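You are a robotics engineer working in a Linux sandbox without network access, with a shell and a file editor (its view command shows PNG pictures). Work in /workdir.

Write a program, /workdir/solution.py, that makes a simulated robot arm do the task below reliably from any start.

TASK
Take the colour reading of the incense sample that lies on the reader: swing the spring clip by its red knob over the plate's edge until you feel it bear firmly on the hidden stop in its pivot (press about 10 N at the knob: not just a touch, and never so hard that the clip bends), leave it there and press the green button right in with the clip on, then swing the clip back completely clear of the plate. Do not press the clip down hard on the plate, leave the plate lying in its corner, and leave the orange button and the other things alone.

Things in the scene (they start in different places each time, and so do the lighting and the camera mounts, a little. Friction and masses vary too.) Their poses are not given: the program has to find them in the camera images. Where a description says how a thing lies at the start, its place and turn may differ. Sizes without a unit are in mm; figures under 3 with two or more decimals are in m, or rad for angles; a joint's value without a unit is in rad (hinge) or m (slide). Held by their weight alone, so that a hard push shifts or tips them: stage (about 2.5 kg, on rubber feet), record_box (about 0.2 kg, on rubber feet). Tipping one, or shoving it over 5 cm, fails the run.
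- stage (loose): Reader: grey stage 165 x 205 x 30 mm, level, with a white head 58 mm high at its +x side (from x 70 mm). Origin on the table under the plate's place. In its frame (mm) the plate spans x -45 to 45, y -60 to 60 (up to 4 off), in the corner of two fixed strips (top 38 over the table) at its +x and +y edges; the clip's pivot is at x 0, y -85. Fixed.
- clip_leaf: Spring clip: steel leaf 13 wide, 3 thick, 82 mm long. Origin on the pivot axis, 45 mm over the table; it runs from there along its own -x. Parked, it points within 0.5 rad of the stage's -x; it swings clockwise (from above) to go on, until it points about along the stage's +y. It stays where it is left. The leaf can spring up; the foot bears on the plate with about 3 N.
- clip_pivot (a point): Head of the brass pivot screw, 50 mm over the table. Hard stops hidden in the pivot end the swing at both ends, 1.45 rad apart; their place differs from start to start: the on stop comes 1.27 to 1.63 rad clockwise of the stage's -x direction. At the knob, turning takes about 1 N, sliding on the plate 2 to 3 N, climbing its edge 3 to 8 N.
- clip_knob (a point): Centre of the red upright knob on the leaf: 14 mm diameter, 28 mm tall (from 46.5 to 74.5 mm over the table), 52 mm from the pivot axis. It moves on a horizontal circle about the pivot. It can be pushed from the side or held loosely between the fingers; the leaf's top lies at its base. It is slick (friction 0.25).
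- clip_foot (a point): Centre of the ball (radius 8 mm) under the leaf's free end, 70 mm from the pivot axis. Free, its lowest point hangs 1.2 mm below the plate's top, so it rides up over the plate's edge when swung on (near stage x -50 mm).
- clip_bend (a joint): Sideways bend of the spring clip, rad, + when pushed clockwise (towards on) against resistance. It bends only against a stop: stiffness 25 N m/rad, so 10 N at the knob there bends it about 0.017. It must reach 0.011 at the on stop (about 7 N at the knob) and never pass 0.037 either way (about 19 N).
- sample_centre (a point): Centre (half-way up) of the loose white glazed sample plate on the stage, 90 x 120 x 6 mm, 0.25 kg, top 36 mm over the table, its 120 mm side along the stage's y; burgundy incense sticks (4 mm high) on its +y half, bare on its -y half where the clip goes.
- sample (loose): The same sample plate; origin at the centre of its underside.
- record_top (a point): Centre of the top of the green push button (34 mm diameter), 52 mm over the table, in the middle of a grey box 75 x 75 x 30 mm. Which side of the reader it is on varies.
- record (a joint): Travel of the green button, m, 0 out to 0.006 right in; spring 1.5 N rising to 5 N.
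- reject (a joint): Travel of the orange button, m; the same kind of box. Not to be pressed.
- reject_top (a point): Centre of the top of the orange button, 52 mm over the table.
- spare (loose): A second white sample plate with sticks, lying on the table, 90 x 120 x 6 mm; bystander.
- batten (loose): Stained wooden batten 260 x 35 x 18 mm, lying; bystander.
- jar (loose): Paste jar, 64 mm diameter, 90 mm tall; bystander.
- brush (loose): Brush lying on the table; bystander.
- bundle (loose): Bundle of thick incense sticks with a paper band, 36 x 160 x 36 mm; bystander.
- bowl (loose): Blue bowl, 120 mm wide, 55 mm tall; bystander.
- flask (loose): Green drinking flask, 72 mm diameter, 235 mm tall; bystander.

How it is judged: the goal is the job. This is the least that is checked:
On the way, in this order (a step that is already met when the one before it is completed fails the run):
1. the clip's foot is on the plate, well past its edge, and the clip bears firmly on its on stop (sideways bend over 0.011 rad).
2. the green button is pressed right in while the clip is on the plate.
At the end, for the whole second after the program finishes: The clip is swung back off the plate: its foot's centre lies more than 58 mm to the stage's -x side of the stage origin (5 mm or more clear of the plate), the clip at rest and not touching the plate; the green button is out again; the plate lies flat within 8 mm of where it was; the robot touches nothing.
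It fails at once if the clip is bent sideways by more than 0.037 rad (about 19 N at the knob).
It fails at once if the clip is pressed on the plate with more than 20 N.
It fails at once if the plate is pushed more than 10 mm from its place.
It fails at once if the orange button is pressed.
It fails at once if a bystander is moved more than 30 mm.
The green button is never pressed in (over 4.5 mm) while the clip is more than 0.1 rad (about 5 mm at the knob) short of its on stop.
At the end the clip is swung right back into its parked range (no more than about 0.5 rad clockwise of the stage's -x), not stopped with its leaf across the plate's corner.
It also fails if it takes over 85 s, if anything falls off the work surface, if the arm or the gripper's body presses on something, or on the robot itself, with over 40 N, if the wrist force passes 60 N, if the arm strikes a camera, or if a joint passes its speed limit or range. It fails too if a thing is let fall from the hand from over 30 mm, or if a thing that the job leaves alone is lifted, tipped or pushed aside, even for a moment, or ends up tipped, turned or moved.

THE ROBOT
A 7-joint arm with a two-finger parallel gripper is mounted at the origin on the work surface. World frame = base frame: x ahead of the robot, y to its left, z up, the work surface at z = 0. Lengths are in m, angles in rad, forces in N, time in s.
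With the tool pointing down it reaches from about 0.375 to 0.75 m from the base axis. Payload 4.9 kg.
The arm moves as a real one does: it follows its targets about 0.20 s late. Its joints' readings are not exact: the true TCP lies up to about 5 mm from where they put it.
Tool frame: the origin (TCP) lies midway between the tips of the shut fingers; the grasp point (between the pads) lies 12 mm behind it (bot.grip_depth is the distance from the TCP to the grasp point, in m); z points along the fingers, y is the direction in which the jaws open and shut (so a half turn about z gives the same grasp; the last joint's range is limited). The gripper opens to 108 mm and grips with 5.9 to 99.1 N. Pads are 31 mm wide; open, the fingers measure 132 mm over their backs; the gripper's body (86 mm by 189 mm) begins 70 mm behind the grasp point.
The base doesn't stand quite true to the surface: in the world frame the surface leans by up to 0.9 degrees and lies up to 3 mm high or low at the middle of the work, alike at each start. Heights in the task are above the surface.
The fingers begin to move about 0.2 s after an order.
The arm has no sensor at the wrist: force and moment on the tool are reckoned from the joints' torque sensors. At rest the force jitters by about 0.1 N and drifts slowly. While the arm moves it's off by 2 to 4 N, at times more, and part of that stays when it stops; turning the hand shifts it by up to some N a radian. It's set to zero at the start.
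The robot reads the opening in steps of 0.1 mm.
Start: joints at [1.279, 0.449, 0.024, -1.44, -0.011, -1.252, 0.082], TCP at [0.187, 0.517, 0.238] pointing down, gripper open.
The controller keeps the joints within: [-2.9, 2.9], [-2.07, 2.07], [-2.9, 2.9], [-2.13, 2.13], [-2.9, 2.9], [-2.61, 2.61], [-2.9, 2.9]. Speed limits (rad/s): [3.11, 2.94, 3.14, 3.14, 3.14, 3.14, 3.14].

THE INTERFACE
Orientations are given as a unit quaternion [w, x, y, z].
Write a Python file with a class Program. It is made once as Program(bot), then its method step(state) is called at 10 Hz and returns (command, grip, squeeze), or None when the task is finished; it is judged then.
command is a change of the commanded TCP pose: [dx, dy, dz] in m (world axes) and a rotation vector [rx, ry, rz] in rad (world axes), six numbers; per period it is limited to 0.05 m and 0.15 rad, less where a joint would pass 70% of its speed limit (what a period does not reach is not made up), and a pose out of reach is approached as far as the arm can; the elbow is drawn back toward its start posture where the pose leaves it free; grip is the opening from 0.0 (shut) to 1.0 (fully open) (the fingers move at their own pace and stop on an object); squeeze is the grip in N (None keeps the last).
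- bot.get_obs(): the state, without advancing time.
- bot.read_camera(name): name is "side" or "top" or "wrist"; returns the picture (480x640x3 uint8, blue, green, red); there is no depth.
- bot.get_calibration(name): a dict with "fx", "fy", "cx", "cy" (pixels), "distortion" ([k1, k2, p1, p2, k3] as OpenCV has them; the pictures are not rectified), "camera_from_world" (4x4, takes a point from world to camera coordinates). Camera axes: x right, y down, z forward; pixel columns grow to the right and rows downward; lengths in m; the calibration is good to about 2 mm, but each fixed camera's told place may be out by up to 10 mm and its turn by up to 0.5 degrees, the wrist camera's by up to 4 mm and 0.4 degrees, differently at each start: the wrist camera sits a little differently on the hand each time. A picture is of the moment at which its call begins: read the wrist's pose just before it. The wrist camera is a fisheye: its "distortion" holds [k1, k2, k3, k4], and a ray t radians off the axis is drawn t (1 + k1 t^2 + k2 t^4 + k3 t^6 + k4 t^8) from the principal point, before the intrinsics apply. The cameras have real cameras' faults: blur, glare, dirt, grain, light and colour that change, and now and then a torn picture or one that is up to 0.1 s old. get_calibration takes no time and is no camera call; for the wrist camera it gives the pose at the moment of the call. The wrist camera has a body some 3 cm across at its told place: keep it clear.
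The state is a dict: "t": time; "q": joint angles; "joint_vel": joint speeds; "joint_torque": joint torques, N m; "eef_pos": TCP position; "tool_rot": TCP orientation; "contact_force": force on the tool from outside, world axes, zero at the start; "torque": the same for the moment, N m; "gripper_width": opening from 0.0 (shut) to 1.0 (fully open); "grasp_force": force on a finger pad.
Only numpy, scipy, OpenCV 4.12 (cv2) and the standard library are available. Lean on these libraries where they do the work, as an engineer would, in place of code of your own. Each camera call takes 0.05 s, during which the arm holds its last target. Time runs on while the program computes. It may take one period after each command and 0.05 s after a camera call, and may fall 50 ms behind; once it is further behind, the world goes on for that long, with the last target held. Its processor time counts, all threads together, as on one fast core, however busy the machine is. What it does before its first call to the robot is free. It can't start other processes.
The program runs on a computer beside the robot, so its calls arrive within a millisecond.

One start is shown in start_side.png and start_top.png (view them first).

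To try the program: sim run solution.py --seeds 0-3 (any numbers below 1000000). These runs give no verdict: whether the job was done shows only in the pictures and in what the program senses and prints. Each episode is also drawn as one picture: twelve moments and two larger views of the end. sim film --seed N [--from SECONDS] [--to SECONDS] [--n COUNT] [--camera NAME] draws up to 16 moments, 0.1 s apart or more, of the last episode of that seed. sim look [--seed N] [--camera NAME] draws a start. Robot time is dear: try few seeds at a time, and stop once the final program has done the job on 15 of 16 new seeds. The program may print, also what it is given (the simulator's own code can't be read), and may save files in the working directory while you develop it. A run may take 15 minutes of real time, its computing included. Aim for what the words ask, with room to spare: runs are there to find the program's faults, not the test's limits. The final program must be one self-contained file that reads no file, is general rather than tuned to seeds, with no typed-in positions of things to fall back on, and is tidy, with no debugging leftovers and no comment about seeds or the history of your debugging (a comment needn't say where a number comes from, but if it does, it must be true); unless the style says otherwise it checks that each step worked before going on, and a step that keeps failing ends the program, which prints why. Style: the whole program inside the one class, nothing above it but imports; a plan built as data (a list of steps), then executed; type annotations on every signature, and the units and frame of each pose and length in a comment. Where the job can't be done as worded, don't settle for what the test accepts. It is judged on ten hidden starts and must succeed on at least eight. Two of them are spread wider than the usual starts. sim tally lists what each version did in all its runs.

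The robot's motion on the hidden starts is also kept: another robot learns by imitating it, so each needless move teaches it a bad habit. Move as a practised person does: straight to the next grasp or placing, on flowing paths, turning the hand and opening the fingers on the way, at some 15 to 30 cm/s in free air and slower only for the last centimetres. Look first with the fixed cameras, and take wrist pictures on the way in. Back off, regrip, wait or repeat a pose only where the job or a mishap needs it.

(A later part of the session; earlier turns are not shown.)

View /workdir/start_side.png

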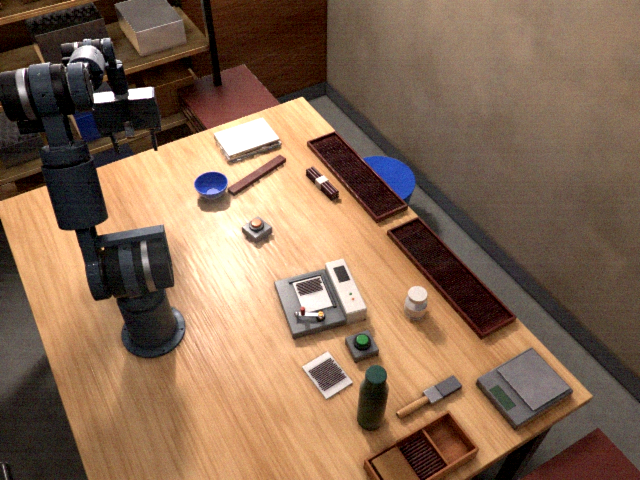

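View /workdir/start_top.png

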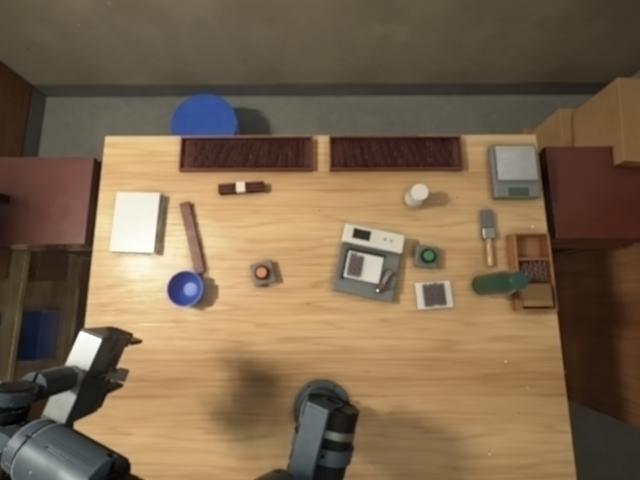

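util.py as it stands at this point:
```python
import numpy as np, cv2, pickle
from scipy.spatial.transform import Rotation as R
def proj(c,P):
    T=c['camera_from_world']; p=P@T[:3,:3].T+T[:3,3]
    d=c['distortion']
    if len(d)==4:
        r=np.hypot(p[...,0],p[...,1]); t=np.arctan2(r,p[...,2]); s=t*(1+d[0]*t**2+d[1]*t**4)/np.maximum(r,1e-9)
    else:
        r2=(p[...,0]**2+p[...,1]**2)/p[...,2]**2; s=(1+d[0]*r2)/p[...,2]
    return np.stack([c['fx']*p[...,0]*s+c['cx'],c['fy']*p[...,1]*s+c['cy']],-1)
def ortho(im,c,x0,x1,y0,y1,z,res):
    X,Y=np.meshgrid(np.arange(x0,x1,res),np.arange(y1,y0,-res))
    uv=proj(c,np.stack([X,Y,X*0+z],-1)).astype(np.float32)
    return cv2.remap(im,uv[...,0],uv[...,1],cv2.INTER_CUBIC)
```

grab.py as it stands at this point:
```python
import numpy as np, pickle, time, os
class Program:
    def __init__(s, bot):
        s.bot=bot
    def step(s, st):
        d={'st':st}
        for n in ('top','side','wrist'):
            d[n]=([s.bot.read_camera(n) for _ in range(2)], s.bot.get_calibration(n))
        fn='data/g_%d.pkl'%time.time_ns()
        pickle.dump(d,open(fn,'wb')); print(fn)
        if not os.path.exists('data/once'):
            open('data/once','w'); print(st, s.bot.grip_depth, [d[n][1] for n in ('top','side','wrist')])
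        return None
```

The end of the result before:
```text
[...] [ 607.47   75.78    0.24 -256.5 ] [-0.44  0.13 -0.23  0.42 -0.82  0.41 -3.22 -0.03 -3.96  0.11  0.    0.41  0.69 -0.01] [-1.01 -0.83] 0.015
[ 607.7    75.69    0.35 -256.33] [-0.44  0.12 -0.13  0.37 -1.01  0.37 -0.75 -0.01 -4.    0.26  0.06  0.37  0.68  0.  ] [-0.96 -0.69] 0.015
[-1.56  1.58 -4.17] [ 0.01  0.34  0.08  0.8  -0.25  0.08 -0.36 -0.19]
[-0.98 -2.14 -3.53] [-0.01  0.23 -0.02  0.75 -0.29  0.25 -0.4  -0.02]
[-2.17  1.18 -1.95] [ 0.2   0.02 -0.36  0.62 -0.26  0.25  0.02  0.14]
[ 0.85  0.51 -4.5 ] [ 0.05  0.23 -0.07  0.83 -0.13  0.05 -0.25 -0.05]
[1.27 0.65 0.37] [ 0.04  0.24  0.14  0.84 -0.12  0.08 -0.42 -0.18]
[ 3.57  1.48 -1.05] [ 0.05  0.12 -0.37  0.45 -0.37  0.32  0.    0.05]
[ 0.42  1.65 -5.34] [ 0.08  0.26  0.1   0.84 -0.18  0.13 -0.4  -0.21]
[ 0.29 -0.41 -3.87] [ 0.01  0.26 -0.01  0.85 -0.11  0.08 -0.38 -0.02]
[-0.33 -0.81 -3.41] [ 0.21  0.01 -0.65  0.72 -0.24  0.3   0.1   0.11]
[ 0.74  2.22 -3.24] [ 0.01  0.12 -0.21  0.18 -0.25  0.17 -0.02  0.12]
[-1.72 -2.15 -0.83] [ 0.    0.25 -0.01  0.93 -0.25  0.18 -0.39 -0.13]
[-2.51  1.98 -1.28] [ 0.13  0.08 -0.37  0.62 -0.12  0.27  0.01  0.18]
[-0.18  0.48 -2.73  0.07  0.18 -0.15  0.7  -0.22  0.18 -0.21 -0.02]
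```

```bash
cd /workdir; cat > solution.py <<'E'
from typing import Any, Callable, Generator, Optional

import cv2
import numpy as np
from scipy.interpolate import BPoly
from scipy.optimize import least_squares
from scipy.spatial.transform import Rotation


class Program:
    """Swings the reader's clip onto its stop, presses the green button and parks the clip.

    Units are m, rad, N and s, and poses are in the world frame, unless a comment says otherwise.
    A pose is [x, y, z, yaw]. The hand always points down; its yaw is the heading of tool x.
    A clip angle is counted clockwise (from above) from the stage's -x.
    A step of the plan is a generator that yields commands and raises Fault if its check fails.
    """

    class Fault(Exception):
        """A step did not work; the message says why."""

    PERIOD = 0.1  # s
    ATTEMPTS = 3

    # The scene.
    PIVOT = np.array([0.0, -0.085, 0.0])  # m, stage frame
    KNOB_ARM = 0.052  # m, from the pivot axis
    KNOB_RADIUS = 0.007  # m
    SWING = 1.45  # rad, between the two stops
    ON_STOP = (1.27, 1.63)  # rad, clip angles between which the on stop lies
    PARKED = 0.4  # rad, greatest clip angle accepted as parked
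    BUTTON_TOP = 0.052  # m, over the table
    BUTTON_RADIUS = 0.017  # m
    FLASK_RADIUS = 0.036  # m
    SEARCH_CENTRE = np.array([0.55, 0.0])  # m, world; middle of the area searched
    SEARCH_HALF = np.array([0.44, 0.72])  # m, along world x and y; covers the arm's reach
    # The reader from above: x from, x to, y from, y to (mm, stage frame), brightness.
    READER_FACES = ((-95, 70, -115, 90, 0.35), (-45, 45, -60, 60, 1.0), (-38, 38, 5, 55, 0.3),
                    (70, 135, -115, 90, 1.0), (88, 122, 5, 65, 0.15))
    # Outlines (mm, stage frame), each with the channel of _edge_maps that rises outwards.
    READER_OUTLINES = (
        (0, ((60, 90, 29), (-95, 90, 29), (-95, -115, 29), (70, -115, 29))),
        (0, ((70, -115, 57), (135, -115, 57), (135, 90, 57), (70, 90, 57))),
        (1, ((88, 5, 59), (122, 5, 59), (122, 65, 59), (88, 65, 59), (88, 5, 59))))
    # Outlines of the fully open fingers (mm, tool frame), likewise.
    FINGER_OUTLINES = (
        (1, ((15, 54, 0), (-15, 54, 0), (-15, 54, -24))),
        (1, ((-15, -54, -24), (-15, -54, 0), (15, -54, 0))),
        (1, ((15.5, 66, -50), (15.5, 62, 0), (15.5, 56, 0))),
        (1, ((15.5, -56, 0), (15.5, -62, 0), (15.5, -66, -50))))

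    # The hand.
    FULL_OPENING = 0.108  # m
    KNOB_OPENING = 0.028  # m; the knob stands loosely between the pads
    SQUEEZE = 40.0  # N
    FINGER_FRONT = np.array([0.018, 0.0, 0.0])  # m, tool frame; the view is free ahead of it
    # Corners of the gripper's body and of the camera (m, tool x and y).
    HAND_OUTLINE = np.array([[-0.043, -0.095], [0.043, -0.095], [0.105, -0.01], [0.105, 0.035],
                             [0.043, 0.095], [-0.043, 0.095]], np.float32)

    # The motion.
    SWING_HEIGHT = 0.056  # m, fingertips over the table while at the knob
    CLEAR_HEIGHT = 0.085  # m, fingertips over the table once clear of the knob
    CRUISE = 0.28  # m/s
    ACCELERATION = 0.6  # m/s^2
    STOP_FORCE = 10.0  # N, at the knob
    BUTTON_FORCE = 10.0  # N; twice what its spring takes

    def __init__(self, bot: Any) -> None:
        self.bot = bot
        self.state: dict = {}
        self.target = np.zeros(4)  # commanded TCP pose, m and rad, world
        self.opening = self.FULL_OPENING  # m, commanded
        self.mount_error = np.zeros(3)  # m, tool frame; shift of what the wrist camera sees
        self.stage = np.zeros(4)  # pose of the stage, m and rad, world
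        self.button = np.zeros(3)  # m, world; top of the green button
        self.flask = np.zeros(2)  # m, world
        self.clip = 0.0  # rad, clip angle
        self.on_stop = 0.0  # rad, clip angle
        self.plan = [
            ("find the reader and the green button", self._survey),
            ("put the fingers round the knob", self._reach_parked_knob),
            ("swing the clip onto its stop", self._swing_on),
            ("go to the green button", self._reach_button),
            ("press the green button", self._press_button),
            ("return to the knob", self._return_to_knob),
            ("park the clip and lift off", self._park),
        ]
        self.commands = self._execute()

    def step(self, state: dict) -> Optional[tuple]:
        self.state = state
        return next(self.commands, None)

    def _execute(self) -> Generator:
        self.target = self._hand()
        for name, action in self.plan:
            for attempt in range(1, self.ATTEMPTS + 1):
                try:
                    yield from action()
                    break
                except self.Fault as fault:
                    print(f"Attempt {attempt} to {name} failed: {fault}.")
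                    yield self._command(self.target)
            else:
                print(f"Giving up: could not {name}.")
                return

    # ---- Steps ----

    def _survey(self) -> Generator:
        views = [self._view(name) for name in ("top", "side")]
        self.stage = self._find_reader(views)
        self.button = self._find_button(views)
        self.flask = self._find_flask(views)
        self._calibrate_wrist()
        yield from ()

    def _reach_parked_knob(self) -> Generator:
        sightings = []

        def goal(left: float) -> np.ndarray:
            if 0.025 < left < 0.2:
                view = self._view("wrist")
                stage = self._fit_reader(view, rough=len(sightings) < 2)
                clip = None if stage is None else self._find_clip(view, stage)
                if clip is not None:
                    sightings.append([*stage, clip])
                    *stage, self.clip = np.median(sightings[-5:], axis=0)
                    self.stage = np.array(stage)
            if left < 0.04 and len(sightings) < 2:
                raise self.Fault("the wrist camera does not see the reader and its knob")
            return self._knob_pose(self.clip)

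        self.opening = self.KNOB_OPENING
        rough = self.stage.copy()
        yield from self._travel(goal, rise=0.0, drop=0.14)
        self.button += (self.stage - rough)[:3]

    def _swing_on(self) -> Generator:
        slack = (self.KNOB_OPENING / 2 - self.KNOB_RADIUS)
        for s in np.linspace(0, slack, 4):
            yield self._command(self._knob_pose(self.clip, -s))
        f0 = self.state["contact_force"].copy()
        while self.clip < 1.75:
            self.clip += (0.003 if self.clip < 1.1 else 0.0004) / self.KNOB_ARM
            yield self._command(self._knob_pose(self.clip, -slack))
            yaw = self.target[3]
            push = -(self.state["contact_force"] - f0) @ [-np.sin(yaw), np.cos(yaw), 0]
            if self.clip > 1.15 and (push > 10 or self.state["grasp_force"] > 10):
                break
        for _ in range(10):
            yield self._command(self.target)
        self.on_stop = self.clip = self._find_clip(self._view("wrist"), self.stage)
        for s in np.linspace(slack, 0, 4):
            yield self._command(self._knob_pose(self.clip, -s))
        for _ in range(5):
            yield self._command(self.target)

    def _reach_button(self) -> Generator:
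        yaw = self._yaw_clear_of_flask()
        sightings = []

        def goal(left: float) -> np.ndarray:
            if self._hand()[2] > self.stage[2] + self.CLEAR_HEIGHT:
                self.opening = 0.0
            if 0.02 < left < 0.1:
                seen = self._sight_button(self._view("wrist"))
                if seen is not None:
                    sightings.append(seen)
                    self.button[:2] = np.median(sightings[-3:], axis=0)
            return np.array([*self.button[:2], self.button[2] + 0.006, yaw])

        yield from self._travel(goal, rise=0.09, drop=0.1)

    def _press_button(self) -> Generator:
        f0 = self.state["contact_force"][2]
        while self.state["contact_force"][2] - f0 < 9 and self.target[2] > self.button[2] - 0.016:
            yield self._command(self.target - [0, 0, 0.0005, 0])
        for _ in range(6):
            yield self._command(self.target)

    def _return_to_knob(self) -> Generator:
        def goal(left: float) -> np.ndarray:
            if self._hand()[2] > self.button[2] + 0.01:
                self.opening = self.KNOB_OPENING
            return self._knob_pose(self.clip)

        yield from self._travel(goal, rise=0.09, drop=0.09)

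    def _park(self) -> Generator:
        slack = (self.KNOB_OPENING / 2 - self.KNOB_RADIUS)
        for s in np.linspace(0, slack, 4):
            yield self._command(self._knob_pose(self.clip, s))
        for a in np.linspace(self.clip, self.on_stop - 1.33, 20):
            yield self._command(self._knob_pose(a, slack))
        for s in np.linspace(slack, 0, 4):
            yield self._command(self._knob_pose(a, s))
        for _ in range(8):
            yield self._command(self.target + [0, 0, 0.007, 0])
        for _ in range(4):
            yield self._command(self.target)
        self._find_clip(self._view("wrist"), self.stage)

    # ---- Motion ----

    def _hand(self) -> np.ndarray:
        """Measured TCP pose (m and rad, world), its yaw unwrapped about the commanded one."""
        axis = Rotation.from_quat(self.state["tool_rot"], scalar_first=True).apply([1, 0, 0])
        yaw = np.unwrap([self.target[3], np.arctan2(axis[1], axis[0])])[1]
        return np.array([*self.state["eef_pos"], yaw])

    def _command(self, pose: np.ndarray) -> tuple:
        """The command that takes the TCP's target to pose (m and rad, world)."""
        dx, dy, dz, turn = pose - self.target
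        self.target = pose
        return np.array([dx, dy, dz, 0, 0, turn]), self.opening / self.FULL_OPENING, self.SQUEEZE

    def _knob_pose(self, angle: float, lead: float = 0.0) -> np.ndarray:
        """TCP pose (m and rad, world) astride the knob at a clip angle, lead (m) clockwise of it."""
        leaf = np.array([*self._place(self.stage, self.PIVOT), self.stage[3] - angle])
        tip = np.array([-self.KNOB_ARM, lead, self.SWING_HEIGHT])  # m, from the pivot's foot
        return np.array([*self._place(leaf, tip), leaf[3]])

    def _travel(self, goal: Callable[[float], np.ndarray], rise: float, drop: float) -> Generator:
        """Flies one arch that leaves upwards by about rise (m) and lands from about drop (m).

        goal gives the end pose (m and rad, world) afresh each period from the way left (m).
        """
        start, end = self.target, goal(np.inf)
        up = np.array([0.0, 0.0, 1.0, 0.0])
        shares = np.linspace(0, 1, 200)
        share, speed = 0.0, 0.0
        while share < 1:
            knots = np.array([start, *[start + rise * up] * 2, *[end + drop * up] * 2, end])
            path = BPoly(knots[:, None], [0, 1])
            # A turn counts as 0.25 m of way a radian, which bounds its rate too.
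            pieces = np.linalg.norm(np.diff(path(shares), axis=0) * [1, 1, 1, 0.25], axis=1)
            way = np.concatenate([[0], np.cumsum(pieces)])  # m
            done = np.interp(share, shares, way)  # m
            speed = min(self.CRUISE, speed + self.ACCELERATION * self.PERIOD,
                        0.025 + 2.5 * (way[-1] - done))
            done += speed * self.PERIOD
            share = np.interp(done, way, shares)
            yield self._command(path(share))
            end = end + np.clip(goal(way[-1] - done) - end, -np.array([0.005] * 3 + [0.06]),
                                [0.005] * 3 + [0.06])

    def _yaw_clear_of_flask(self) -> float:
        """The hand's yaw (rad, world) at the button: the least turn that keeps off the flask."""
        def cost(yaw: float) -> float:
            x, y, _ = Rotation.from_euler("z", -yaw).apply([*(self.flask - self.button[:2]), 0])
            gap = -cv2.pointPolygonTest(self.HAND_OUTLINE, (x, -y), True) - self.FLASK_RADIUS  # m
            return abs(yaw - self.target[3]) + 200 * max(0.04 - gap, 0)

        return min([self.target[3], *np.arange(-2.6, 0.9, 0.1)], key=cost)

    # ---- Finding things ----

    def _find_reader(self, views: list) -> np.ndarray:
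        """Rough pose of the stage (m and rad, world) from the fixed cameras."""
        stage, score = self._match_reader(views, self.SEARCH_CENTRE, self.SEARCH_HALF,
                                          np.arange(-1.2, 1.21, 0.12), cell=0.01)
        stage, score = self._match_reader(views, stage[:2], np.full(2, 0.21),
                                          stage[3] + np.arange(-0.12, 0.13, 0.04), cell=0.004)
        if score < 0.35:
            raise self.Fault("the fixed cameras do not show the reader")
        return stage

    def _match_reader(self, views: list, centre: np.ndarray, half: np.ndarray, yaws: np.ndarray,
                      cell: float) -> tuple[np.ndarray, float]:
        """Best stage pose (m and rad, world) on a _grid, and its correlation with the views."""
        grid = self._grid(centre, half, 0.04, cell)
        plans = [self._band_pass(self._sample(image.mean(axis=2), camera, grid), cell)
                 for image, camera in views]
        radius = round(0.18 / cell)  # cells
        best = (np.zeros(4), -1.0)
        for yaw in yaws:
            template = np.full((2 * radius + 1,) * 2, 0.75, np.float32)
            for x0, x1, y0, y1, shade in self.READER_FACES:
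                corners = Rotation.from_euler("z", yaw).apply(
                    [[x0, y0, 0], [x1, y0, 0], [x1, y1, 0], [x0, y1, 0]])[:, :2] / 1000
                cv2.fillConvexPoly(template, np.int32((corners / cell + radius) * 16), shade, shift=4)
            template = self._band_pass(template, cell)
            scores = np.mean([cv2.matchTemplate(plan, template, cv2.TM_CCOEFF_NORMED)
                              for plan in plans], axis=0)
            _, score, _, (column, row) = cv2.minMaxLoc(scores)
            if score > best[1]:
                best = (np.array([*grid[row + radius, column + radius, :2], 0.0, yaw]), score)
        return best

    def _find_button(self, views: list) -> np.ndarray:
        """Top of the green button (m, world): a green spot that both fixed cameras put there."""
        cell = 0.004  # m
        grid = self._grid(self.SEARCH_CENTRE, self.SEARCH_HALF, self.BUTTON_TOP, cell)
        disc = cv2.getStructuringElement(cv2.MORPH_ELLIPSE, (15, 15))
        scores = np.ones(grid.shape[:2], np.float32)
        for image, camera in views:
            green = cv2.blur(self._greenness(self._sample(image, camera, grid)), (3, 3))
            spots = cv2.morphologyEx(np.maximum(green, 0), cv2.MORPH_TOPHAT, disc)
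            scores *= cv2.GaussianBlur(spots, (0, 0), 0.01 / cell) + 0.01
        _, score, _, (column, row) = cv2.minMaxLoc(np.sqrt(scores))
        self.dbg = np.sqrt(scores)
        if score < 0.025:
            raise self.Fault("the fixed cameras do not show the green button")
        return grid[row, column].copy()

    def _find_flask(self, views: list) -> np.ndarray:
        """Axis of the flask (m, world): the upright line that looks green all the way up."""
        scores = 0.0
        for height in (0.02, 0.07, 0.12, 0.17, 0.22):  # m, over the table
            grid = self._grid(self.SEARCH_CENTRE, self.SEARCH_HALF, height, 0.01)
            for image, camera in views:
                _, green, red = cv2.split(self._sample(image, camera, grid))
                scores = scores + np.clip(np.log(green / red), -0.1, 0.15)
        column, row = cv2.minMaxLoc(cv2.GaussianBlur(scores, (0, 0), 1.5))[3]
        return grid[row, column, :2]

    def _calibrate_wrist(self) -> None:
        """Measures how the wrist camera sits from where it sees the open fingers."""
        self.mount_error = np.zeros(3)
        tool = Rotation.from_quat(self.state["tool_rot"], scalar_first=True)

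        def place(shift: np.ndarray, points: np.ndarray) -> np.ndarray:
            return tool.apply(points + shift) + self.state["eef_pos"]

        shift, fitting = self._fit_outlines(self._view("wrist"), self.FINGER_OUTLINES, place,
                                            np.zeros(3))
        if fitting < 0.6 or np.abs(shift).max() > 0.01:
            raise self.Fault("the wrist camera does not show the fingers clearly")
        self.mount_error = shift

    def _fit_reader(self, view: tuple, rough: bool) -> Optional[np.ndarray]:
        """Pose of the stage (m and rad, world) in a wrist view, or None if it does not fit."""
        stage = self.stage
        if rough:
            stage, _ = self._match_reader([view], stage[:2], np.full(2, 0.22), stage[3:], cell=0.004)
        stage, fitting = self._fit_outlines(view, self.READER_OUTLINES, self._place, stage)
        return stage if fitting > 0.55 and abs(stage[2]) < 0.02 else None

    def _find_clip(self, view: tuple, stage: np.ndarray) -> Optional[float]:
        """Clip angle (rad) at which a wrist view shows the red knob, or None."""
        angles = np.arange(-0.7, 1.95, 0.01)
        angle, height = np.meshgrid(angles, np.linspace(0.055, 0.074, 8))  # rad; m over the table
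        points = self.PIVOT + np.dstack([-self.KNOB_ARM * np.cos(angle),
                                         self.KNOB_ARM * np.sin(angle), height])  # m, stage frame
        blue, green, red = cv2.split(self._sample(*view, self._place(stage, points)))
        redness = (red - np.maximum(green, blue) - np.abs(green - blue)).mean(axis=0)
        peak = np.convolve(redness, np.ones(25), "same").argmax()
        near = np.abs(angles - angles[peak]) < 0.22
        if redness[peak] < 0.1 * red[:, peak].mean():
            return None
        return float(angles[near & (redness > 0.5 * redness[peak])].mean())

    def _sight_button(self, view: tuple) -> Optional[np.ndarray]:
        """Centre of the green button (m, world x and y) in a wrist view, or None."""
        image, camera = view
        cell = 0.001  # m
        grid = self._grid(self.button[:2], np.full(2, 0.05), self.button[2] - 0.002, cell)
        front = self._project(camera, self._place(self._hand(), self.FINGER_FRONT))
        visible = self._project(camera, grid)[..., 1] < front[1]
        green = cv2.blur(self._greenness(self._sample(image, camera, grid)), (3, 3)) * visible
        level = np.percentile(green, 98)
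        votes = np.float32(np.where(green > level / 2, 1, -1) * visible)
        size = 2 * round(self.BUTTON_RADIUS / cell) + 1
        disc = cv2.getStructuringElement(cv2.MORPH_ELLIPSE, (size, size))
        _, share, _, (column, row) = cv2.minMaxLoc(cv2.filter2D(votes, -1, disc / disc.sum()))
        return grid[row, column, :2] if level > 0.06 and share > 0.55 else None

    def _fit_outlines(self, view: tuple, outlines: tuple,
                      place: Callable[[np.ndarray, np.ndarray], np.ndarray],
                      pose: np.ndarray) -> tuple[np.ndarray, float]:
        """Adjusts pose until the outlines, taken to the world by place, lie on the view's edges.

        Also returns the share of the outlines that fits to within a pixel and a half.
        """
        image, camera = view
        maps = self._edge_maps(image)
        samples = [(a + (b - a) * share, (b - a) / 100, channel)
                   for channel, corners in outlines
                   for a, b in zip(np.array(corners[:-1]) / 1000, np.array(corners[1:]) / 1000)
                   for share in np.linspace(0.12, 0.88, 10)]
        points, along, channels = map(np.array, zip(*samples))

        def misfit(trial: np.ndarray) -> np.ndarray:
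            return ((self._project(camera, place(trial, points)) - edges) * normals).sum(axis=1)

        for reach in (7, 3, 3):  # pixels
            pixels = self._project(camera, place(pose, points))
            normals = (self._project(camera, place(pose, points + along)) - pixels) @ [[0, 1], [-1, 0]]
            normals /= np.linalg.norm(normals, axis=1, keepdims=True)
            offsets = np.arange(-reach - 1, reach + 1.01, 0.125)
            lines = np.float32(pixels[:, None] + normals[:, None] * offsets[:, None])
            profiles = cv2.remap(maps, lines, None, cv2.INTER_CUBIC)[np.arange(len(points)), :, channels]
            steepest = (profiles[:, 16:] - profiles[:, :-16]).argmax(axis=1) + 8
            edges = pixels + normals * offsets[steepest, None]
            pose = least_squares(misfit, pose, loss="cauchy", f_scale=0.7, x_scale="jac", max_nfev=20).x
        return pose, float(np.mean(np.abs(misfit(pose)) < 1.5))

    # ---- Pictures and geometry ----

    def _view(self, name: str) -> tuple[np.ndarray, dict]:
        """A picture, its black lifted so that colour ratios are steady, and its calibration."""
        camera = dict(self.bot.get_calibration(name))
        image = np.float32(self.bot.read_camera(name)) + 10
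        if name == "wrist":
            shift = np.eye(4)
            tool = Rotation.from_quat(self.state["tool_rot"], scalar_first=True)
            shift[:3, 3] = tool.apply(self.mount_error)
            camera["camera_from_world"] = camera["camera_from_world"] @ shift
        return image, camera

    @staticmethod
    def _edge_maps(image: np.ndarray) -> np.ndarray:
        """Channel 0: warmth of colour, high on wood, in shade too. Channel 1: brightness."""
        blue, _, red = cv2.split(cv2.GaussianBlur(image, (0, 0), 0.7))
        return cv2.merge([np.log(red / blue), red])

    @staticmethod
    def _greenness(image: np.ndarray) -> np.ndarray:
        blue, green, red = cv2.split(image)
        return np.log(green / np.maximum(red, blue))

    @staticmethod
    def _band_pass(plan: np.ndarray, cell: float) -> np.ndarray:
        """Rids a plan view with cells of size cell (m) of grain and of uneven light."""
        return cv2.GaussianBlur(plan, (0, 0), 0.7) - cv2.GaussianBlur(plan, (0, 0), 0.025 / cell)

    @staticmethod
    def _grid(centre: np.ndarray, half: np.ndarray, height: float, cell: float) -> np.ndarray:
        """Level grid of points cell apart, out to half each way from centre (all m, world)."""
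        x, y = np.meshgrid(*[np.arange(c - h, c + h, cell) for c, h in zip(centre, half)])
        return np.dstack([x, y, np.full_like(x, height)])

    @staticmethod
    def _place(pose: np.ndarray, points: np.ndarray) -> np.ndarray:
        """Takes points (m) from the upright frame at pose (m and rad, world) to the world."""
        return points @ Rotation.from_rotvec([0, 0, pose[3]]).as_matrix().T + pose[:3]

    @staticmethod
    def _project(camera: dict, points: np.ndarray) -> np.ndarray:
        """Pixels (column, row) at which a camera shows points (m, world)."""
        pose = np.asarray(camera["camera_from_world"])
        local = points.reshape(-1, 1, 3) @ pose[:3, :3].T + pose[:3, 3]
        matrix = np.array([[camera["fx"], 0, camera["cx"]], [0, camera["fy"], camera["cy"]], [0, 0, 1]])
        distortion = np.asarray(camera["distortion"], float)
        lens = cv2.fisheye if len(distortion) == 4 else cv2
        pixels, _ = lens.projectPoints(local, np.zeros(3), np.zeros(3), matrix, distortion)
        return pixels.reshape(*points.shape[:-1], 2)

    def _sample(self, image: np.ndarray, camera: dict, points: np.ndarray) -> np.ndarray:
        """What a picture shows at a two-dimensional array of points (m, world)."""
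        return cv2.remap(image, np.float32(self._project(camera, points)), None, cv2.INTER_LINEAR,
                         borderMode=cv2.BORDER_REPLICATE)
E
cat > tail.py <<'E'

import pickle as _pk, time as _tm
_Base = Program
class _Bot:
    def __init__(s, b): s.b=b; s.pics=[]; s.grip_depth=b.grip_depth
    def get_obs(s): return s.b.get_obs()
    def get_calibration(s,n): s.c=s.b.get_calibration(n); return s.c
    def read_camera(s,n):
        im=s.b.read_camera(n); s.pics.append((n,im,s.c,s.st)); return im
class Program(_Base):
    def __init__(s, bot):
        s.log=[]; s.ev=[]; s.phase=-1
        for n in ('_match_reader','_fit_outlines','_find_clip','_sight_button','_find_button','_find_flask','_yaw_clear_of_flask'):
            def w(*a,_f=getattr(s,n),_n=n,**k):
                r=_f(*a,**k); s.ev.append((s.state['t'],_n,_pk.loads(_pk.dumps(r)))); return r
            setattr(s,n,w)
        super().__init__(_Bot(bot))
        def ph(i,f):
            def g():
                s.phase=i; return f()
            return g
        s.plan=[(p[0],ph(i,p[1]),*p[2:]) for i,p in enumerate(s.plan)]
    def step(s, st):
        s.bot.st=st; tg=s.target.copy()
        c=super().step(st); s.log.append((st,tg,s.phase,s.stage.copy(),s.button.copy(),s.clip))
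        if c is None:
            for n in('wrist','side'): s.bot.get_calibration(n); s.bot.read_camera(n)
            fn='data/r_%d.pkl'%_tm.time_ns(); _pk.dump(dict(log=s.log,ev=s.ev,pics=s.bot.pics,mount=s.mount_error,on=s.on_stop),open(fn,'wb')); print(fn)
        return c
E
cat > go.sh <<'E'
cat solution.py tail.py $2 > dev.py; sim run dev.py --seeds $1 > out.txt; grep -v -e data/r_ -e printed: out.txt | sed 's/(forces.*limit)//'
awk '/^seed [0-9]+:/{s=$2;sub(":","",s)} /data\/r_/{system("mv "$1" data/run"s".pkl")}' out.txt
E
cat > off.py <<'E'
from util import *
from solution import Program
import time,glob
np.set_printoptions(precision=3,suppress=True,linewidth=200)
for f in sorted(glob.glob('data/s*.pkl'),key=lambda f:int(f[6:-4])):
    d=pickle.load(open(f,'rb'))
    class B:
        def get_calibration(s,n): return d[n][1]
        def read_camera(s,n): return d[n][0][0]
    p=Program(B());p.state=d['st'];t=time.process_time()
    v=[p._view(n) for n in('top','side')]
    st=p._find_reader(v);b=p._find_button(v);fl=p._find_flask(v);p._calibrate_wrist();t=time.process_time()-t
    sc=p._match_reader(v,st[:2],np.full(2,.2),st[3:],.004)[1]
    m=p.dbg.copy();_,a,_,l=cv2.minMaxLoc(m);cv2.circle(m,l,12,0,-1)
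    print(f,st,round(sc,2),b,round(a,3),round(float(m.max()),3),fl,p.mount_error*1e3,round(t,2))
E
python3 off.py
```

```text
data/s0.pkl [ 0.528  0.008  0.    -0.24 ] 0.39 [ 0.462 -0.308  0.052] 0.324 0.11 [ 0.35 -0.49] [-1.562  1.579 -4.169] 0.19
data/s1.pkl [0.558 0.022 0.    0.24 ] 0.49 [0.594 0.348 0.052] 0.188 0.116 [0.41 0.48] [-0.976 -2.135 -3.535] 0.16
data/s2.pkl [ 0.584  0.038  0.    -0.24 ] 0.46 [ 0.458 -0.352  0.052] 0.372 0.072 [0.39 0.48] [-2.174  1.178 -1.945] 0.16
data/s3.pkl [ 0.634 -0.1    0.     0.04 ] 0.53 [0.454 0.356 0.052] 0.102 0.051 [ 0.35 -0.52] [ 0.853  0.509 -4.504] 0.15
data/s4.pkl [ 0.598  0.078  0.    -0.24 ] 0.52 [ 0.654 -0.188  0.052] 0.323 0.161 [ 0.37 -0.53] [1.273 0.654 0.371] 0.14
Traceback (most recent call last):
  File "/workdir/off.py", line 12, in <module>
    st=p._find_reader(v);b=p._find_button(v);fl=p._find_flask(v);p._calibrate_wrist();t=time.process_time()-t
  File "/workdir/solution.py", line 267, in _find_reader
    raise self.Fault("the fixed cameras do not show the reader")
solution.Program.Fault: the fixed cameras do not show the reader
```

```bash
cd /workdir; sed -i 's/range(2)/range(1)/' grab.py; sim run grab.py --seeds 12-39 > out.txt; awk '/^seed [0-9]+:/{s=$2;sub(":","",s)} /data\/g_/{system("mv "$1" data/s"s".pkl")}' out.txt
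python3 - <<'E'
s=open('solution.py').read()
a=s.index('    def _find_reader'); b=s.index('    def _calibrate_wrist')
s=s[:a]+'''    def _find_reader(self, views: list) -> np.ndarray:
        """Rough pose of the stage (m and rad, world) from the fixed cameras."""
        stage, _ = self._match_reader(views, self.SEARCH_CENTRE, self.SEARCH_HALF,
                                      np.arange(-1.2, 1.21, 0.12), cell=0.01)
        yaws = stage[3] + np.arange(-0.12, 0.13, 0.04)
        stage, score = max((self._match_reader([view], stage[:2], np.full(2, 0.19), yaws, cell=0.004)
                            for view in views), key=lambda match: match[1])
        self.dbg2 = score
        if score < 0.3:
            raise self.Fault("the fixed cameras do not show the reader")
        return stage

    def _match_reader(self, views: list, centre: np.ndarray, half: np.ndarray, yaws: np.ndarray,
                      cell: float) -> tuple[np.ndarray, float]:
        """Best stage pose (m and rad, world) on a _grid, and its correlation with the views."""
        grid = self._grid(centre, half, 0.04, cell)
        plans = [self._band_pass(self._sample(image, camera, grid).mean(axis=2), cell)
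                 for image, camera in views]
        radius = round(0.14 / cell)  # cells
        best = (np.zeros(4), -1.0)
        for yaw in yaws:
            template = np.full((2 * radius + 1,) * 2, 0.75, np.float32)
            for x0, x1, y0, y1, shade in self.READER_FACES:
                corners = Rotation.from_euler("z", yaw).apply(
                    [[x0, y0, 0], [x1, y0, 0], [x1, y1, 0], [x0, y1, 0]])[:, :2] / 1000
                cv2.fillConvexPoly(template, np.int32((corners / cell + radius) * 16), shade, shift=4)
            template = self._band_pass(template, cell)
            scores = np.mean([cv2.matchTemplate(plan, template, cv2.TM_CCOEFF_NORMED)
                              for plan in plans], axis=0)
            _, score, _, (column, row) = cv2.minMaxLoc(scores)
            if score > best[1]:
                best = (np.array([*grid[row + radius, column + radius, :2], 0.0, yaw]), score)
        return best

    def _find_button(self, views: list) -> np.ndarray:
        """Top of the green button (m, world): a bright green spot to both fixed cameras."""
        cell = 0.004  # m
        grid = self._grid(self.SEARCH_CENTRE, self.SEARCH_HALF, self.BUTTON_TOP, cell)
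        smaller, larger = (cv2.getStructuringElement(cv2.MORPH_ELLIPSE, (n, n)) for n in (5, 13))

        def button_sized(plan: np.ndarray) -> np.ndarray:
            spots = cv2.morphologyEx(plan, cv2.MORPH_TOPHAT, larger)
            return cv2.morphologyEx(spots, cv2.MORPH_OPEN, smaller)

        scores = np.ones(grid.shape[:2], np.float32)
        for image, camera in views:
            plan = cv2.GaussianBlur(self._sample(image, camera, grid), (0, 0), 0.7)
            spots = np.sqrt(button_sized(np.maximum(self._greenness(plan), -0.02))
                            * button_sized(np.log(plan[..., 1])))
            scores *= np.sqrt(cv2.GaussianBlur(spots, (0, 0), 0.01 / cell) + 0.005)
        _, score, _, (column, row) = cv2.minMaxLoc(scores)
        self.dbg = scores
        if score < 0.02:
            raise self.Fault("the fixed cameras do not show the green button")
        return grid[row, column].copy()

    def _find_flask(self, views: list) -> np.ndarray:
        """Axis of the flask (m, world): the upright line that looks green all the way up."""
        scores = 0.0
        for height in (0.02, 0.07, 0.12, 0.17, 0.22):  # m, over the table
            grid = self._grid(self.SEARCH_CENTRE, self.SEARCH_HALF, height, 0.01)
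            for image, camera in views:
                blue, green, red = cv2.split(self._sample(image, camera, grid))
                scores = scores + np.clip(np.log(green / np.maximum(red, 0.85 * blue)), -0.1, 0.2)
        column, row = cv2.minMaxLoc(cv2.GaussianBlur(scores, (0, 0), 1.5))[3]
        return grid[row, column, :2]

'''+s[b:]
s=s.replace("np.full(2, 0.22), stage[3:]","np.full(2, 0.18), stage[3:]").replace("        rough = self.stage.copy()\n","").replace("self.button += (self.stage - rough)[:3]","self.button[2] = self.stage[2] + self.BUTTON_TOP")
open('solution.py','w').write(s)
E
sed -i 's/^    sc=.*/    sc=p.dbg2/; s/round(float(m.max()),3),/round(float(m.max()),3),np.array(cv2.minMaxLoc(m)[3])*.004+[.11,-.72],/' off.py; python3 off.py
```

```text
data/s0.pkl [ 0.536  0.012  0.    -0.32 ] 0.64 [ 0.462 -0.304  0.052] 0.243 0.033 [ 0.75 -0.28] [ 0.35 -0.49] [-1.562  1.579 -4.169] 0.15
data/s1.pkl [0.554 0.022 0.    0.24 ] 0.7 [0.594 0.352 0.052] 0.116 0.084 [ 0.71  -0.688] [ 0.37 -0.48] [-0.976 -2.135 -3.535] 0.13
data/s2.pkl [ 0.584  0.036  0.    -0.24 ] 0.71 [ 0.458 -0.348  0.052] 0.302 0.037 [0.662 0.024] [ 0.39 -0.51] [-2.174  1.178 -1.945] 0.12
data/s3.pkl [ 0.63 -0.1   0.    0.04] 0.69 [0.454 0.356 0.052] 0.171 0.017 [ 0.354 -0.584] [ 0.35 -0.52] [ 0.853  0.509 -4.504] 0.13
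data/s4.pkl [ 0.598  0.074  0.    -0.24 ] 0.66 [ 0.658 -0.184  0.052] 0.287 0.058 [ 0.706 -0.72 ] [ 0.37 -0.53] [1.273 0.654 0.371] 0.12
Traceback (most recent call last):
  File "/workdir/off.py", line 12, in <module>
    st=p._find_reader(v);b=p._find_button(v);fl=p._find_flask(v);p._calibrate_wrist();t=time.process_time()-t
  File "/workdir/solution.py", line 268, in _find_reader
    raise self.Fault("the fixed cameras do not show the reader")
solution.Program.Fault: the fixed cameras do not show the reader
```

```bash
cd /workdir; python3 - <<'E'
s=open('solution.py').read()
a=s.index('        stage, _ = self._match_reader(views, self.SEARCH'); b=s.index('        if score < 0.3:')
s=s[:a]+'''        matches = []
        for view in views:
            stage, _ = self._match_reader(view, self.SEARCH_CENTRE, self.SEARCH_HALF,
                                          np.arange(-1.2, 1.21, 0.12), cell=0.008)
            matches.append(self._match_reader(view, stage[:2], np.full(2, 0.17),
                                              stage[3] + np.arange(-0.12, 0.13, 0.04), cell=0.004))
        stage, score = max(matches, key=lambda match: match[1])
        self.dbg2 = matches
'''+s[b:]
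s=s.replace("def _match_reader(self, views: list","def _match_reader(self, view: tuple").replace("with the views.","with the view.").replace("_match_reader([view]","_match_reader(view")
s=s.replace('''        plans = [self._band_pass(self._sample(image, camera, grid).mean(axis=2), cell)
                 for image, camera in views]
''','''        plan = self._band_pass(self._sample(*view, grid).mean(axis=2), cell)
''').replace('''            template = self._band_pass(template, cell)
            scores = np.mean([cv2.matchTemplate(plan, template, cv2.TM_CCOEFF_NORMED)
                              for plan in plans], axis=0)
''','''            scores = cv2.matchTemplate(plan, self._band_pass(template, cell), cv2.TM_CCOEFF_NORMED)
''').replace("scores = np.ones(grid.shape[:2], np.float32)","scores = np.float32(np.linalg.norm(grid, axis=2) < self.REACH)").replace("    SEARCH_CENTRE =","    REACH = 0.85  # m, from the base axis; no button is sought beyond it\n    SEARCH_CENTRE =")
open('solution.py','w').write(s)
E
sed -i 's/round(sc,2)/np.array([sc[0][1],sc[1][1],np.linalg.norm((sc[0][0]-sc[1][0])[:2])])/' off.py; python3 off.py
```

```text
data/s0.pkl [ 0.536  0.01   0.    -0.32 ] [0.65  0.556 0.018] [ 0.462 -0.304  0.052] 0.243 0.033 [ 0.75 -0.28] [ 0.35 -0.49] [-1.562  1.579 -4.169] 0.19
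data/s1.pkl [0.556 0.022 0.    0.24 ] [0.706 0.481 0.023] [0.594 0.352 0.052] 0.116 0.061 [ 0.73 -0.38] [ 0.37 -0.48] [-0.976 -2.135 -3.535] 0.16
data/s2.pkl [ 0.584  0.034  0.    -0.24 ] [0.708 0.504 0.022] [ 0.458 -0.348  0.052] 0.302 0.037 [0.662 0.024] [ 0.39 -0.51] [-2.174  1.178 -1.945] 0.16
data/s3.pkl [ 0.632 -0.098  0.     0.04 ] [0.7   0.469 0.008] [0.454 0.356 0.052] 0.171 0.017 [ 0.354 -0.584] [ 0.35 -0.52] [ 0.853  0.509 -4.504] 0.14
data/s4.pkl [ 0.6    0.074  0.    -0.24 ] [0.666 0.519 0.012] [ 0.658 -0.184  0.052] 0.287 0.022 [ 0.434 -0.468] [ 0.37 -0.53] [1.273 0.654 0.371] 0.15
data/s5.pkl [ 0.632  0.03   0.    -0.16 ] [0.609 0.299 0.059] [ 0.542 -0.164  0.052] 0.132 0.047 [0.742 0.332] [ 0.34 -0.53] [ 3.557  1.474 -1.001] 0.14
data/s6.pkl [ 0.6   0.01  0.   -0.08] [0.763 0.567 0.026] [ 0.614 -0.2    0.052] 0.331 0.022 [0.202 0.716] [ 0.34 -0.56] [ 0.417  1.653 -5.341] 0.15
data/s7.pkl [ 0.592 -0.062  0.     0.2  ] [0.657 0.39  0.02 ] [ 0.646 -0.236  0.052] 0.325 0.062 [ 0.638 -0.14 ] [ 0.4  -0.51] [ 0.289 -0.414 -3.866] 0.14
data/s8.pkl [0.528 0.038 0.    0.16 ] [0.733 0.427 0.008] [ 0.606 -0.36   0.052] 0.284 0.018 [0.602 0.12 ] [ 0.35 -0.47] [-0.326 -0.806 -3.414] 0.16
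data/s9.pkl [0.628 0.006 0.    0.16 ] [0.53  0.315 0.516] [0.598 0.212 0.052] 0.045 0.032 [0.694 0.304] [ 0.37 -0.48] [ 0.737  2.224 -3.238] 0.16
data/s10.pkl [ 0.572  0.054  0.    -0.24 ] [0.715 0.568 0.02 ] [0.63  0.276 0.052] 0.12 0.023 [0.218 0.716] [ 0.36 -0.54] [-1.72  -2.148 -0.834] 0.17
data/s11.pkl [ 0.576 -0.106  0.    -0.32 ] [0.619 0.436 0.026] [ 0.446 -0.368  0.052] 0.212 0.035 [0.694 0.316] [ 0.35 -0.55] [-2.51   1.984 -1.282] 0.14
data/s12.pkl [ 0.5   -0.002  0.    -0.2  ] [0.583 0.469 0.014] [ 0.622 -0.28   0.052] 0.236 0.062 [0.574 0.016] [ 0.39 -0.52] [ 1.968  0.037 -5.3  ] 0.13
data/s13.pkl [ 0.644 -0.026  0.    -0.16 ] [0.6   0.348 0.327] [ 0.526 -0.34   0.052] 0.209 0.043 [0.554 0.028] [ 0.35 -0.48] [ 0.808  2.707 -4.432] 0.15
data/s14.pkl [ 0.608 -0.022  0.     0.24 ] [0.599 0.317 0.262] [ 0.51  -0.384  0.052] 0.257 0.032 [ 0.706 -0.032] [ 0.37 -0.51] [-1.036  1.336 -3.412] 0.16
data/s15.pkl [ 0.6    0.006  0.    -0.24 ] [0.622 0.314 0.291] [ 0.442 -0.212  0.052] 0.22 0.029 [0.702 0.048] [ 0.34 -0.51] [ 0.982 -3.315 -5.271] 0.14
data/s16.pkl [ 0.608 -0.058  0.    -0.08 ] [0.616 0.332 0.574] [ 0.618 -0.356  0.052] 0.168 0.023 [ 0.698 -0.12 ] [ 0.33 -0.5 ] [-1.437 -0.079 -4.844] 0.14
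data/s17.pkl [ 0.576  0.042  0.    -0.08 ] [0.688 0.497 0.014] [ 0.49  -0.396  0.052] 0.3 0.033 [0.194 0.716] [ 0.36 -0.52] [ 3.043 -0.145 -4.955] 0.16
data/s18.pkl [ 0.524 -0.006  0.    -0.24 ] [0.519 0.305 0.314] [ 0.682 -0.18   0.052] 0.175 0.037 [0.71  0.324] [ 0.34 -0.5 ] [-1.533  1.026 -5.238] 0.14
data/s19.pkl [ 0.568  0.07   0.    -0.24 ] [0.719 0.534 0.006] [ 0.454 -0.236  0.052] 0.247 0.033 [ 0.634 -0.036] [ 0.38 -0.5 ] [-0.003 -1.665 -2.347] 0.13
data/s20.pkl [ 0.504 -0.126  0.    -0.   ] [0.677 0.498 0.009] [ 0.59  -0.352  0.052] 0.307 0.02 [ 0.454 -0.416] [ 0.33 -0.51] [ 0.64   0.602 -4.568] 0.14
data/s21.pkl [ 0.56  -0.034  0.    -0.28 ] [0.677 0.576 0.018] [ 0.506 -0.272  0.052] 0.188 0.021 [ 0.638 -0.024] [ 0.36 -0.49] [ 1.941  0.847 -3.365] 0.14
data/s22.pkl [ 0.552 -0.054  0.     0.08 ] [0.713 0.528 0.02 ] [ 0.474 -0.244  0.052] 0.365 0.021 [ 0.614 -0.012] [ 0.47 -0.24] [-0.713  1.213 -1.26 ] 0.16
data/s23.pkl [ 0.54  -0.014  0.    -0.24 ] [0.741 0.593 0.023] [0.53  0.232 0.052] 0.122 0.038 [ 0.622 -0.06 ] [ 0.71 -0.68] [-0.343  0.924 -6.168] 0.13
data/s24.pkl [0.488 0.066 0.    0.04 ] [0.707 0.497 0.014] [0.634 0.312 0.052] 0.168 0.022 [ 0.33  -0.608] [ 0.33 -0.54] [ 3.633 -2.553 -1.465] 0.15
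data/s25.pkl [ 0.528 -0.138  0.    -0.08 ] [0.613 0.292 0.503] [ 0.438 -0.372  0.052] 0.19 0.025 [ 0.55 -0.18] [ 0.39 -0.49] [-1.016 -2.093 -3.219] 0.13
data/s26.pkl [0.544 0.05  0.    0.12 ] [0.664 0.309 0.064] [0.738 0.264 0.052] 0.081 0.052 [ 0.586 -0.044] [ 0.36 -0.5 ] [-2.398 -0.605 -3.54 ] 0.16
data/s27.pkl [ 0.564  0.014  0.    -0.12 ] [0.714 0.562 0.013] [0.506 0.364 0.052] 0.252 0.02 [ 0.402 -0.652] [ 0.39 -0.56] [ 0.888  3.096 -0.954] 0.15
data/s28.pkl [ 0.612  0.07   0.    -0.28 ] [0.723 0.572 0.006] [ 0.578 -0.172  0.052] 0.218 0.033 [ 0.618 -0.008] [ 0.35 -0.48] [ 2.556 -1.169 -0.577] 0.16
data/s29.pkl [ 0.628  0.11   0.    -0.16 ] [0.688 0.492 0.004] [ 0.626 -0.304  0.052] 0.249 0.025 [ 0.414 -0.652] [ 0.4  -0.56] [-1.444  0.953 -4.584] 0.14
data/s30.pkl [ 0.48  -0.022  0.     0.04 ] [0.626 0.335 0.452] [ 0.502 -0.288  0.052] 0.176 0.031 [ 0.586 -0.104] [ 0.35 -0.5 ] [-1.295  0.447 -0.839] 0.16
data/s31.pkl [ 0.496 -0.078  0.    -0.04 ] [0.68  0.304 0.224] [ 0.602 -0.304  0.052] 0.146 0.051 [ 0.554 -0.052] [ 0.37 -0.52] [ 2.67   3.414 -2.762] 0.14
data/s32.pkl [ 0.628  0.102  0.    -0.12 ] [0.616 0.477 0.017] [0.486 0.376 0.052] 0.192 0.02 [0.65  0.024] [ 0.38 -0.52] [ 1.134 -0.28  -4.558] 0.16
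data/s33.pkl [ 0.584 -0.082  0.    -0.16 ] [0.674 0.572 0.009] [ 0.382 -0.252  0.052] 0.286 0.02 [ 0.342 -0.604] [ 0.34 -0.51] [ 4.409  0.338 -2.144] 0.14
data/s34.pkl [ 0.496 -0.006  0.     0.08 ] [0.724 0.547 0.025] [0.582 0.212 0.052] 0.262 0.022 [ 0.33  -0.624] [0.57 0.2 ] [-1.817 -0.889 -2.876] 0.14
data/s35.pkl [ 0.564 -0.09   0.     0.24 ] [0.585 0.413 0.009] [ 0.366 -0.228  0.052] 0.204 0.03 [ 0.622 -0.004] [ 0.34 -0.51] [-1.846  1.271  0.038] 0.13
data/s36.pkl [ 0.544 -0.006  0.    -0.08 ] [0.709 0.486 0.016] [ 0.41  -0.396  0.052] 0.306 0.021 [0.21  0.716] [ 0.39 -0.55] [ 1.214  2.008 -0.664] 0.12
data/s37.pkl [ 0.6   -0.002  0.     0.08 ] [0.682 0.454 0.004] [0.506 0.292 0.052] 0.195 0.048 [0.674 0.084] [ 0.34 -0.47] [-0.289 -0.407 -0.104] 0.16
data/s38.pkl [0.524 0.03  0.    0.08 ] [0.608 0.321 0.429] [ 0.55  -0.324  0.052] 0.266 0.064 [0.442 0.024] [ 0.36 -0.52] [-1.197  1.15  -3.787] 0.13
data/s39.pkl [ 0.564 -0.038  0.    -0.16 ] [0.688 0.538 0.006] [0.506 0.328 0.052] 0.158 0.02 [ 0.494 -0.396] [ 0.38 -0.51] [ 1.95   2.237 -2.833] 0.15
```

```bash
cd /workdir; python3 - <<'E'
s=open('solution.py').read()
a=s.index('    def _find_button'); b=s.index('    def _calibrate_wrist')
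s=s[:a]+'''    def _find_button(self, views: list) -> np.ndarray:
        """Top of the green button (m, world): a green spot in a dark ring to the fixed cameras."""
        cell = 0.004  # m
        grid = self._grid(self.SEARCH_CENTRE, self.SEARCH_HALF, self.BUTTON_TOP, cell)
        ring = cv2.circle(np.zeros((13, 13), np.uint8), (6, 6), 6, 1)
        scores = np.float32(np.linalg.norm(grid, axis=2) < self.REACH)
        for view in views:
            plan = cv2.GaussianBlur(self._sample(*view, grid), (0, 0), 0.7)
            green, light = self._greenness(plan), np.log(plan[..., 1])
            greener = cv2.medianBlur(green, 5) - np.maximum(cv2.dilate(green, ring), -0.03)
            lighter = cv2.blur(light, (5, 5)) - cv2.filter2D(light, -1, ring / ring.sum())
            spots = np.maximum(greener, 0) * np.clip(lighter / 0.2, 0, 1)
            scores *= np.sqrt(cv2.GaussianBlur(spots, (0, 0), 0.01 / cell) + 0.01)
        _, score, _, (column, row) = cv2.minMaxLoc(scores)
        self.dbg = scores
        if score < 0.018:
            raise self.Fault("the fixed cameras do not show the green button")
        return grid[row, column].copy()

    def _find_flask(self, views: list) -> np.ndarray:
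        """Axis of the flask (m, world): the upright line that looks green all the way up."""
        scores = []
        for height in (0.02, 0.07, 0.12, 0.17, 0.22):  # m, over the table
            grid = self._grid(self.SEARCH_CENTRE, self.SEARCH_HALF, height, 0.01)
            for view in views:
                plan = self._sample(*view, grid)
                blue, green, red = cv2.split(plan / np.median(plan, axis=(0, 1)))
                scores.append(np.log(green / np.maximum(red, 0.6 * blue)))
        least_green = np.sort(scores, axis=0)[:7].mean(axis=0)
        column, row = cv2.minMaxLoc(least_green * (np.linalg.norm(grid, axis=2) < self.REACH))[3]
        return grid[row, column, :2]

'''+s[b:]
s=s.replace('''y to (mm, stage frame), brightness.
    READER_FACES = ((-95, 70, -115, 90, 0.35), (-45, 45, -60, 60, 1.0), (-38, 38, 5, 55, 0.3),
                    (70, 135, -115, 90, 1.0), (88, 122, 5, 65, 0.15))''','''y to, z (mm, stage frame), brightness.
    READER_FACES = ((-95, 70, -115, 90, 5, 0.35), (-95, 70, -115, 90, 30, 0.35),
                    (-45, 45, -60, 60, 36, 1.0), (-38, 38, 5, 55, 40, 0.3),
                    (70, 135, -115, 90, 30, 0.5), (70, 135, -115, 90, 58, 1.0),
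                    (88, 122, 5, 65, 58, 0.15))''')
s=s.replace('''            for x0, x1, y0, y1, shade in self.READER_FACES:
                corners = Rotation.from_euler("z", yaw).apply(
                    [[x0, y0, 0], [x1, y0, 0], [x1, y1, 0], [x0, y1, 0]])[:, :2] / 1000
''','''            for x0, x1, y0, y1, z, shade in self.READER_FACES:
                face = np.array([[x0, y0, z], [x1, y0, z], [x1, y1, z], [x0, y1, z]]) / 1000
                face = self._place(np.array([0, 0, -level, yaw]), face)
                corners = face[:, :2] - face[:, 2:] * sight[:2] / sight[2]  # m, as seen on the grid
''').replace('''        grid = self._grid(centre, half, 0.04, cell)
''','''        level = 0.04  # m, world z of the grid
        grid = self._grid(centre, half, level, cell)
        sight = np.linalg.inv(view[1]["camera_from_world"])[:3, 3] - [*centre, level]  # m, world
''')
open('solution.py','w').write(s)
E
python3 off.py | cut -c6-150; bash go.sh 3-4
```

```text
s0.pkl [ 0.532  0.01   0.    -0.32 ] [0.677 0.658 0.016] [ 0.458 -0.308  0.052] 0.019 0.013 [0.71  0.316] [ 0.35 -0.49] [-1.562  1.579 -4.169] 0.
s1.pkl [0.552 0.022 0.    0.24 ] [0.75  0.725 0.024] [0.59  0.328 0.052] 0.019 0.013 [0.594 0.376] [ 0.37 -0.49] [-0.976 -2.135 -3.535] 0.18
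s2.pkl [ 0.584  0.038  0.    -0.28 ] [0.758 0.7   0.016] [ 0.458 -0.352  0.052] 0.021 0.013 [0.746 0.28 ] [ 0.4  -0.49] [-2.174  1.178 -1.945] 0.
s3.pkl [ 0.628 -0.098  0.     0.04 ] [0.783 0.753 0.004] [0.454 0.352 0.052] 0.021 0.01 [ 0.738 -0.384] [ 0.62 -0.15] [ 0.853  0.509 -4.504] 0.18
s4.pkl [ 0.596  0.074  0.    -0.24 ] [0.716 0.703 0.004] [ 0.654 -0.188  0.052] 0.034 0.01 [0.502 0.008] [ 0.38 -0.52] [1.273 0.654 0.371] 0.18
s5.pkl [ 0.628  0.03   0.    -0.12 ] [0.701 0.275 0.462] [ 0.542 -0.168  0.052] 0.022 0.012 [0.742 0.332] [ 0.34 -0.52] [ 3.557  1.474 -1.001] 0.
s6.pkl [ 0.596  0.01   0.    -0.08 ] [0.769 0.745 0.023] [ 0.618 -0.196  0.052] 0.026 0.011 [0.198 0.716] [ 0.34 -0.55] [ 0.417  1.653 -5.341] 0.
s7.pkl [ 0.592 -0.062  0.     0.24 ] [0.748 0.678 0.014] [ 0.642 -0.24   0.052] 0.02 0.011 [ 0.482 -0.488] [ 0.4  -0.51] [ 0.289 -0.414 -3.866] 0
s8.pkl [0.528 0.038 0.    0.16 ] [0.756 0.709 0.014] [ 0.602 -0.364  0.052] 0.019 0.01 [ 0.754 -0.32 ] [ 0.34 -0.46] [-0.326 -0.806 -3.414] 0.18
seed 3: ran (30.74 s, 0.14 s of it while the program computed)
  peaks : {'wrist_N': 17.99, 'joint_speed': 0.22}
seed 4: ran (28.05 s, 0.15 s of it while the program computed)
  peaks : {'wrist_N': 19.21, 'joint_speed': 0.22}
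seed 3 drawn, picture: /workdir/pics/film_45_3.png
seed 4 drawn, picture: /workdir/pics/film_45_4.png
2 run
Traceback (most recent call last):
  File "/workdir/off.py", line 12, in <module>
    st=p._find_reader(v);b=p._find_button(v);fl=p._find_flask(v);p._calibrate_wrist();t=time.process_time()-t
                           ~~~~~~~~~~~~~~^^^
  File "/workdir/solution.py", line 314, in _find_button
    raise self.Fault("the fixed cameras do not show the green button")
solution.Program.Fault: the fixed cameras do not show the green button
```

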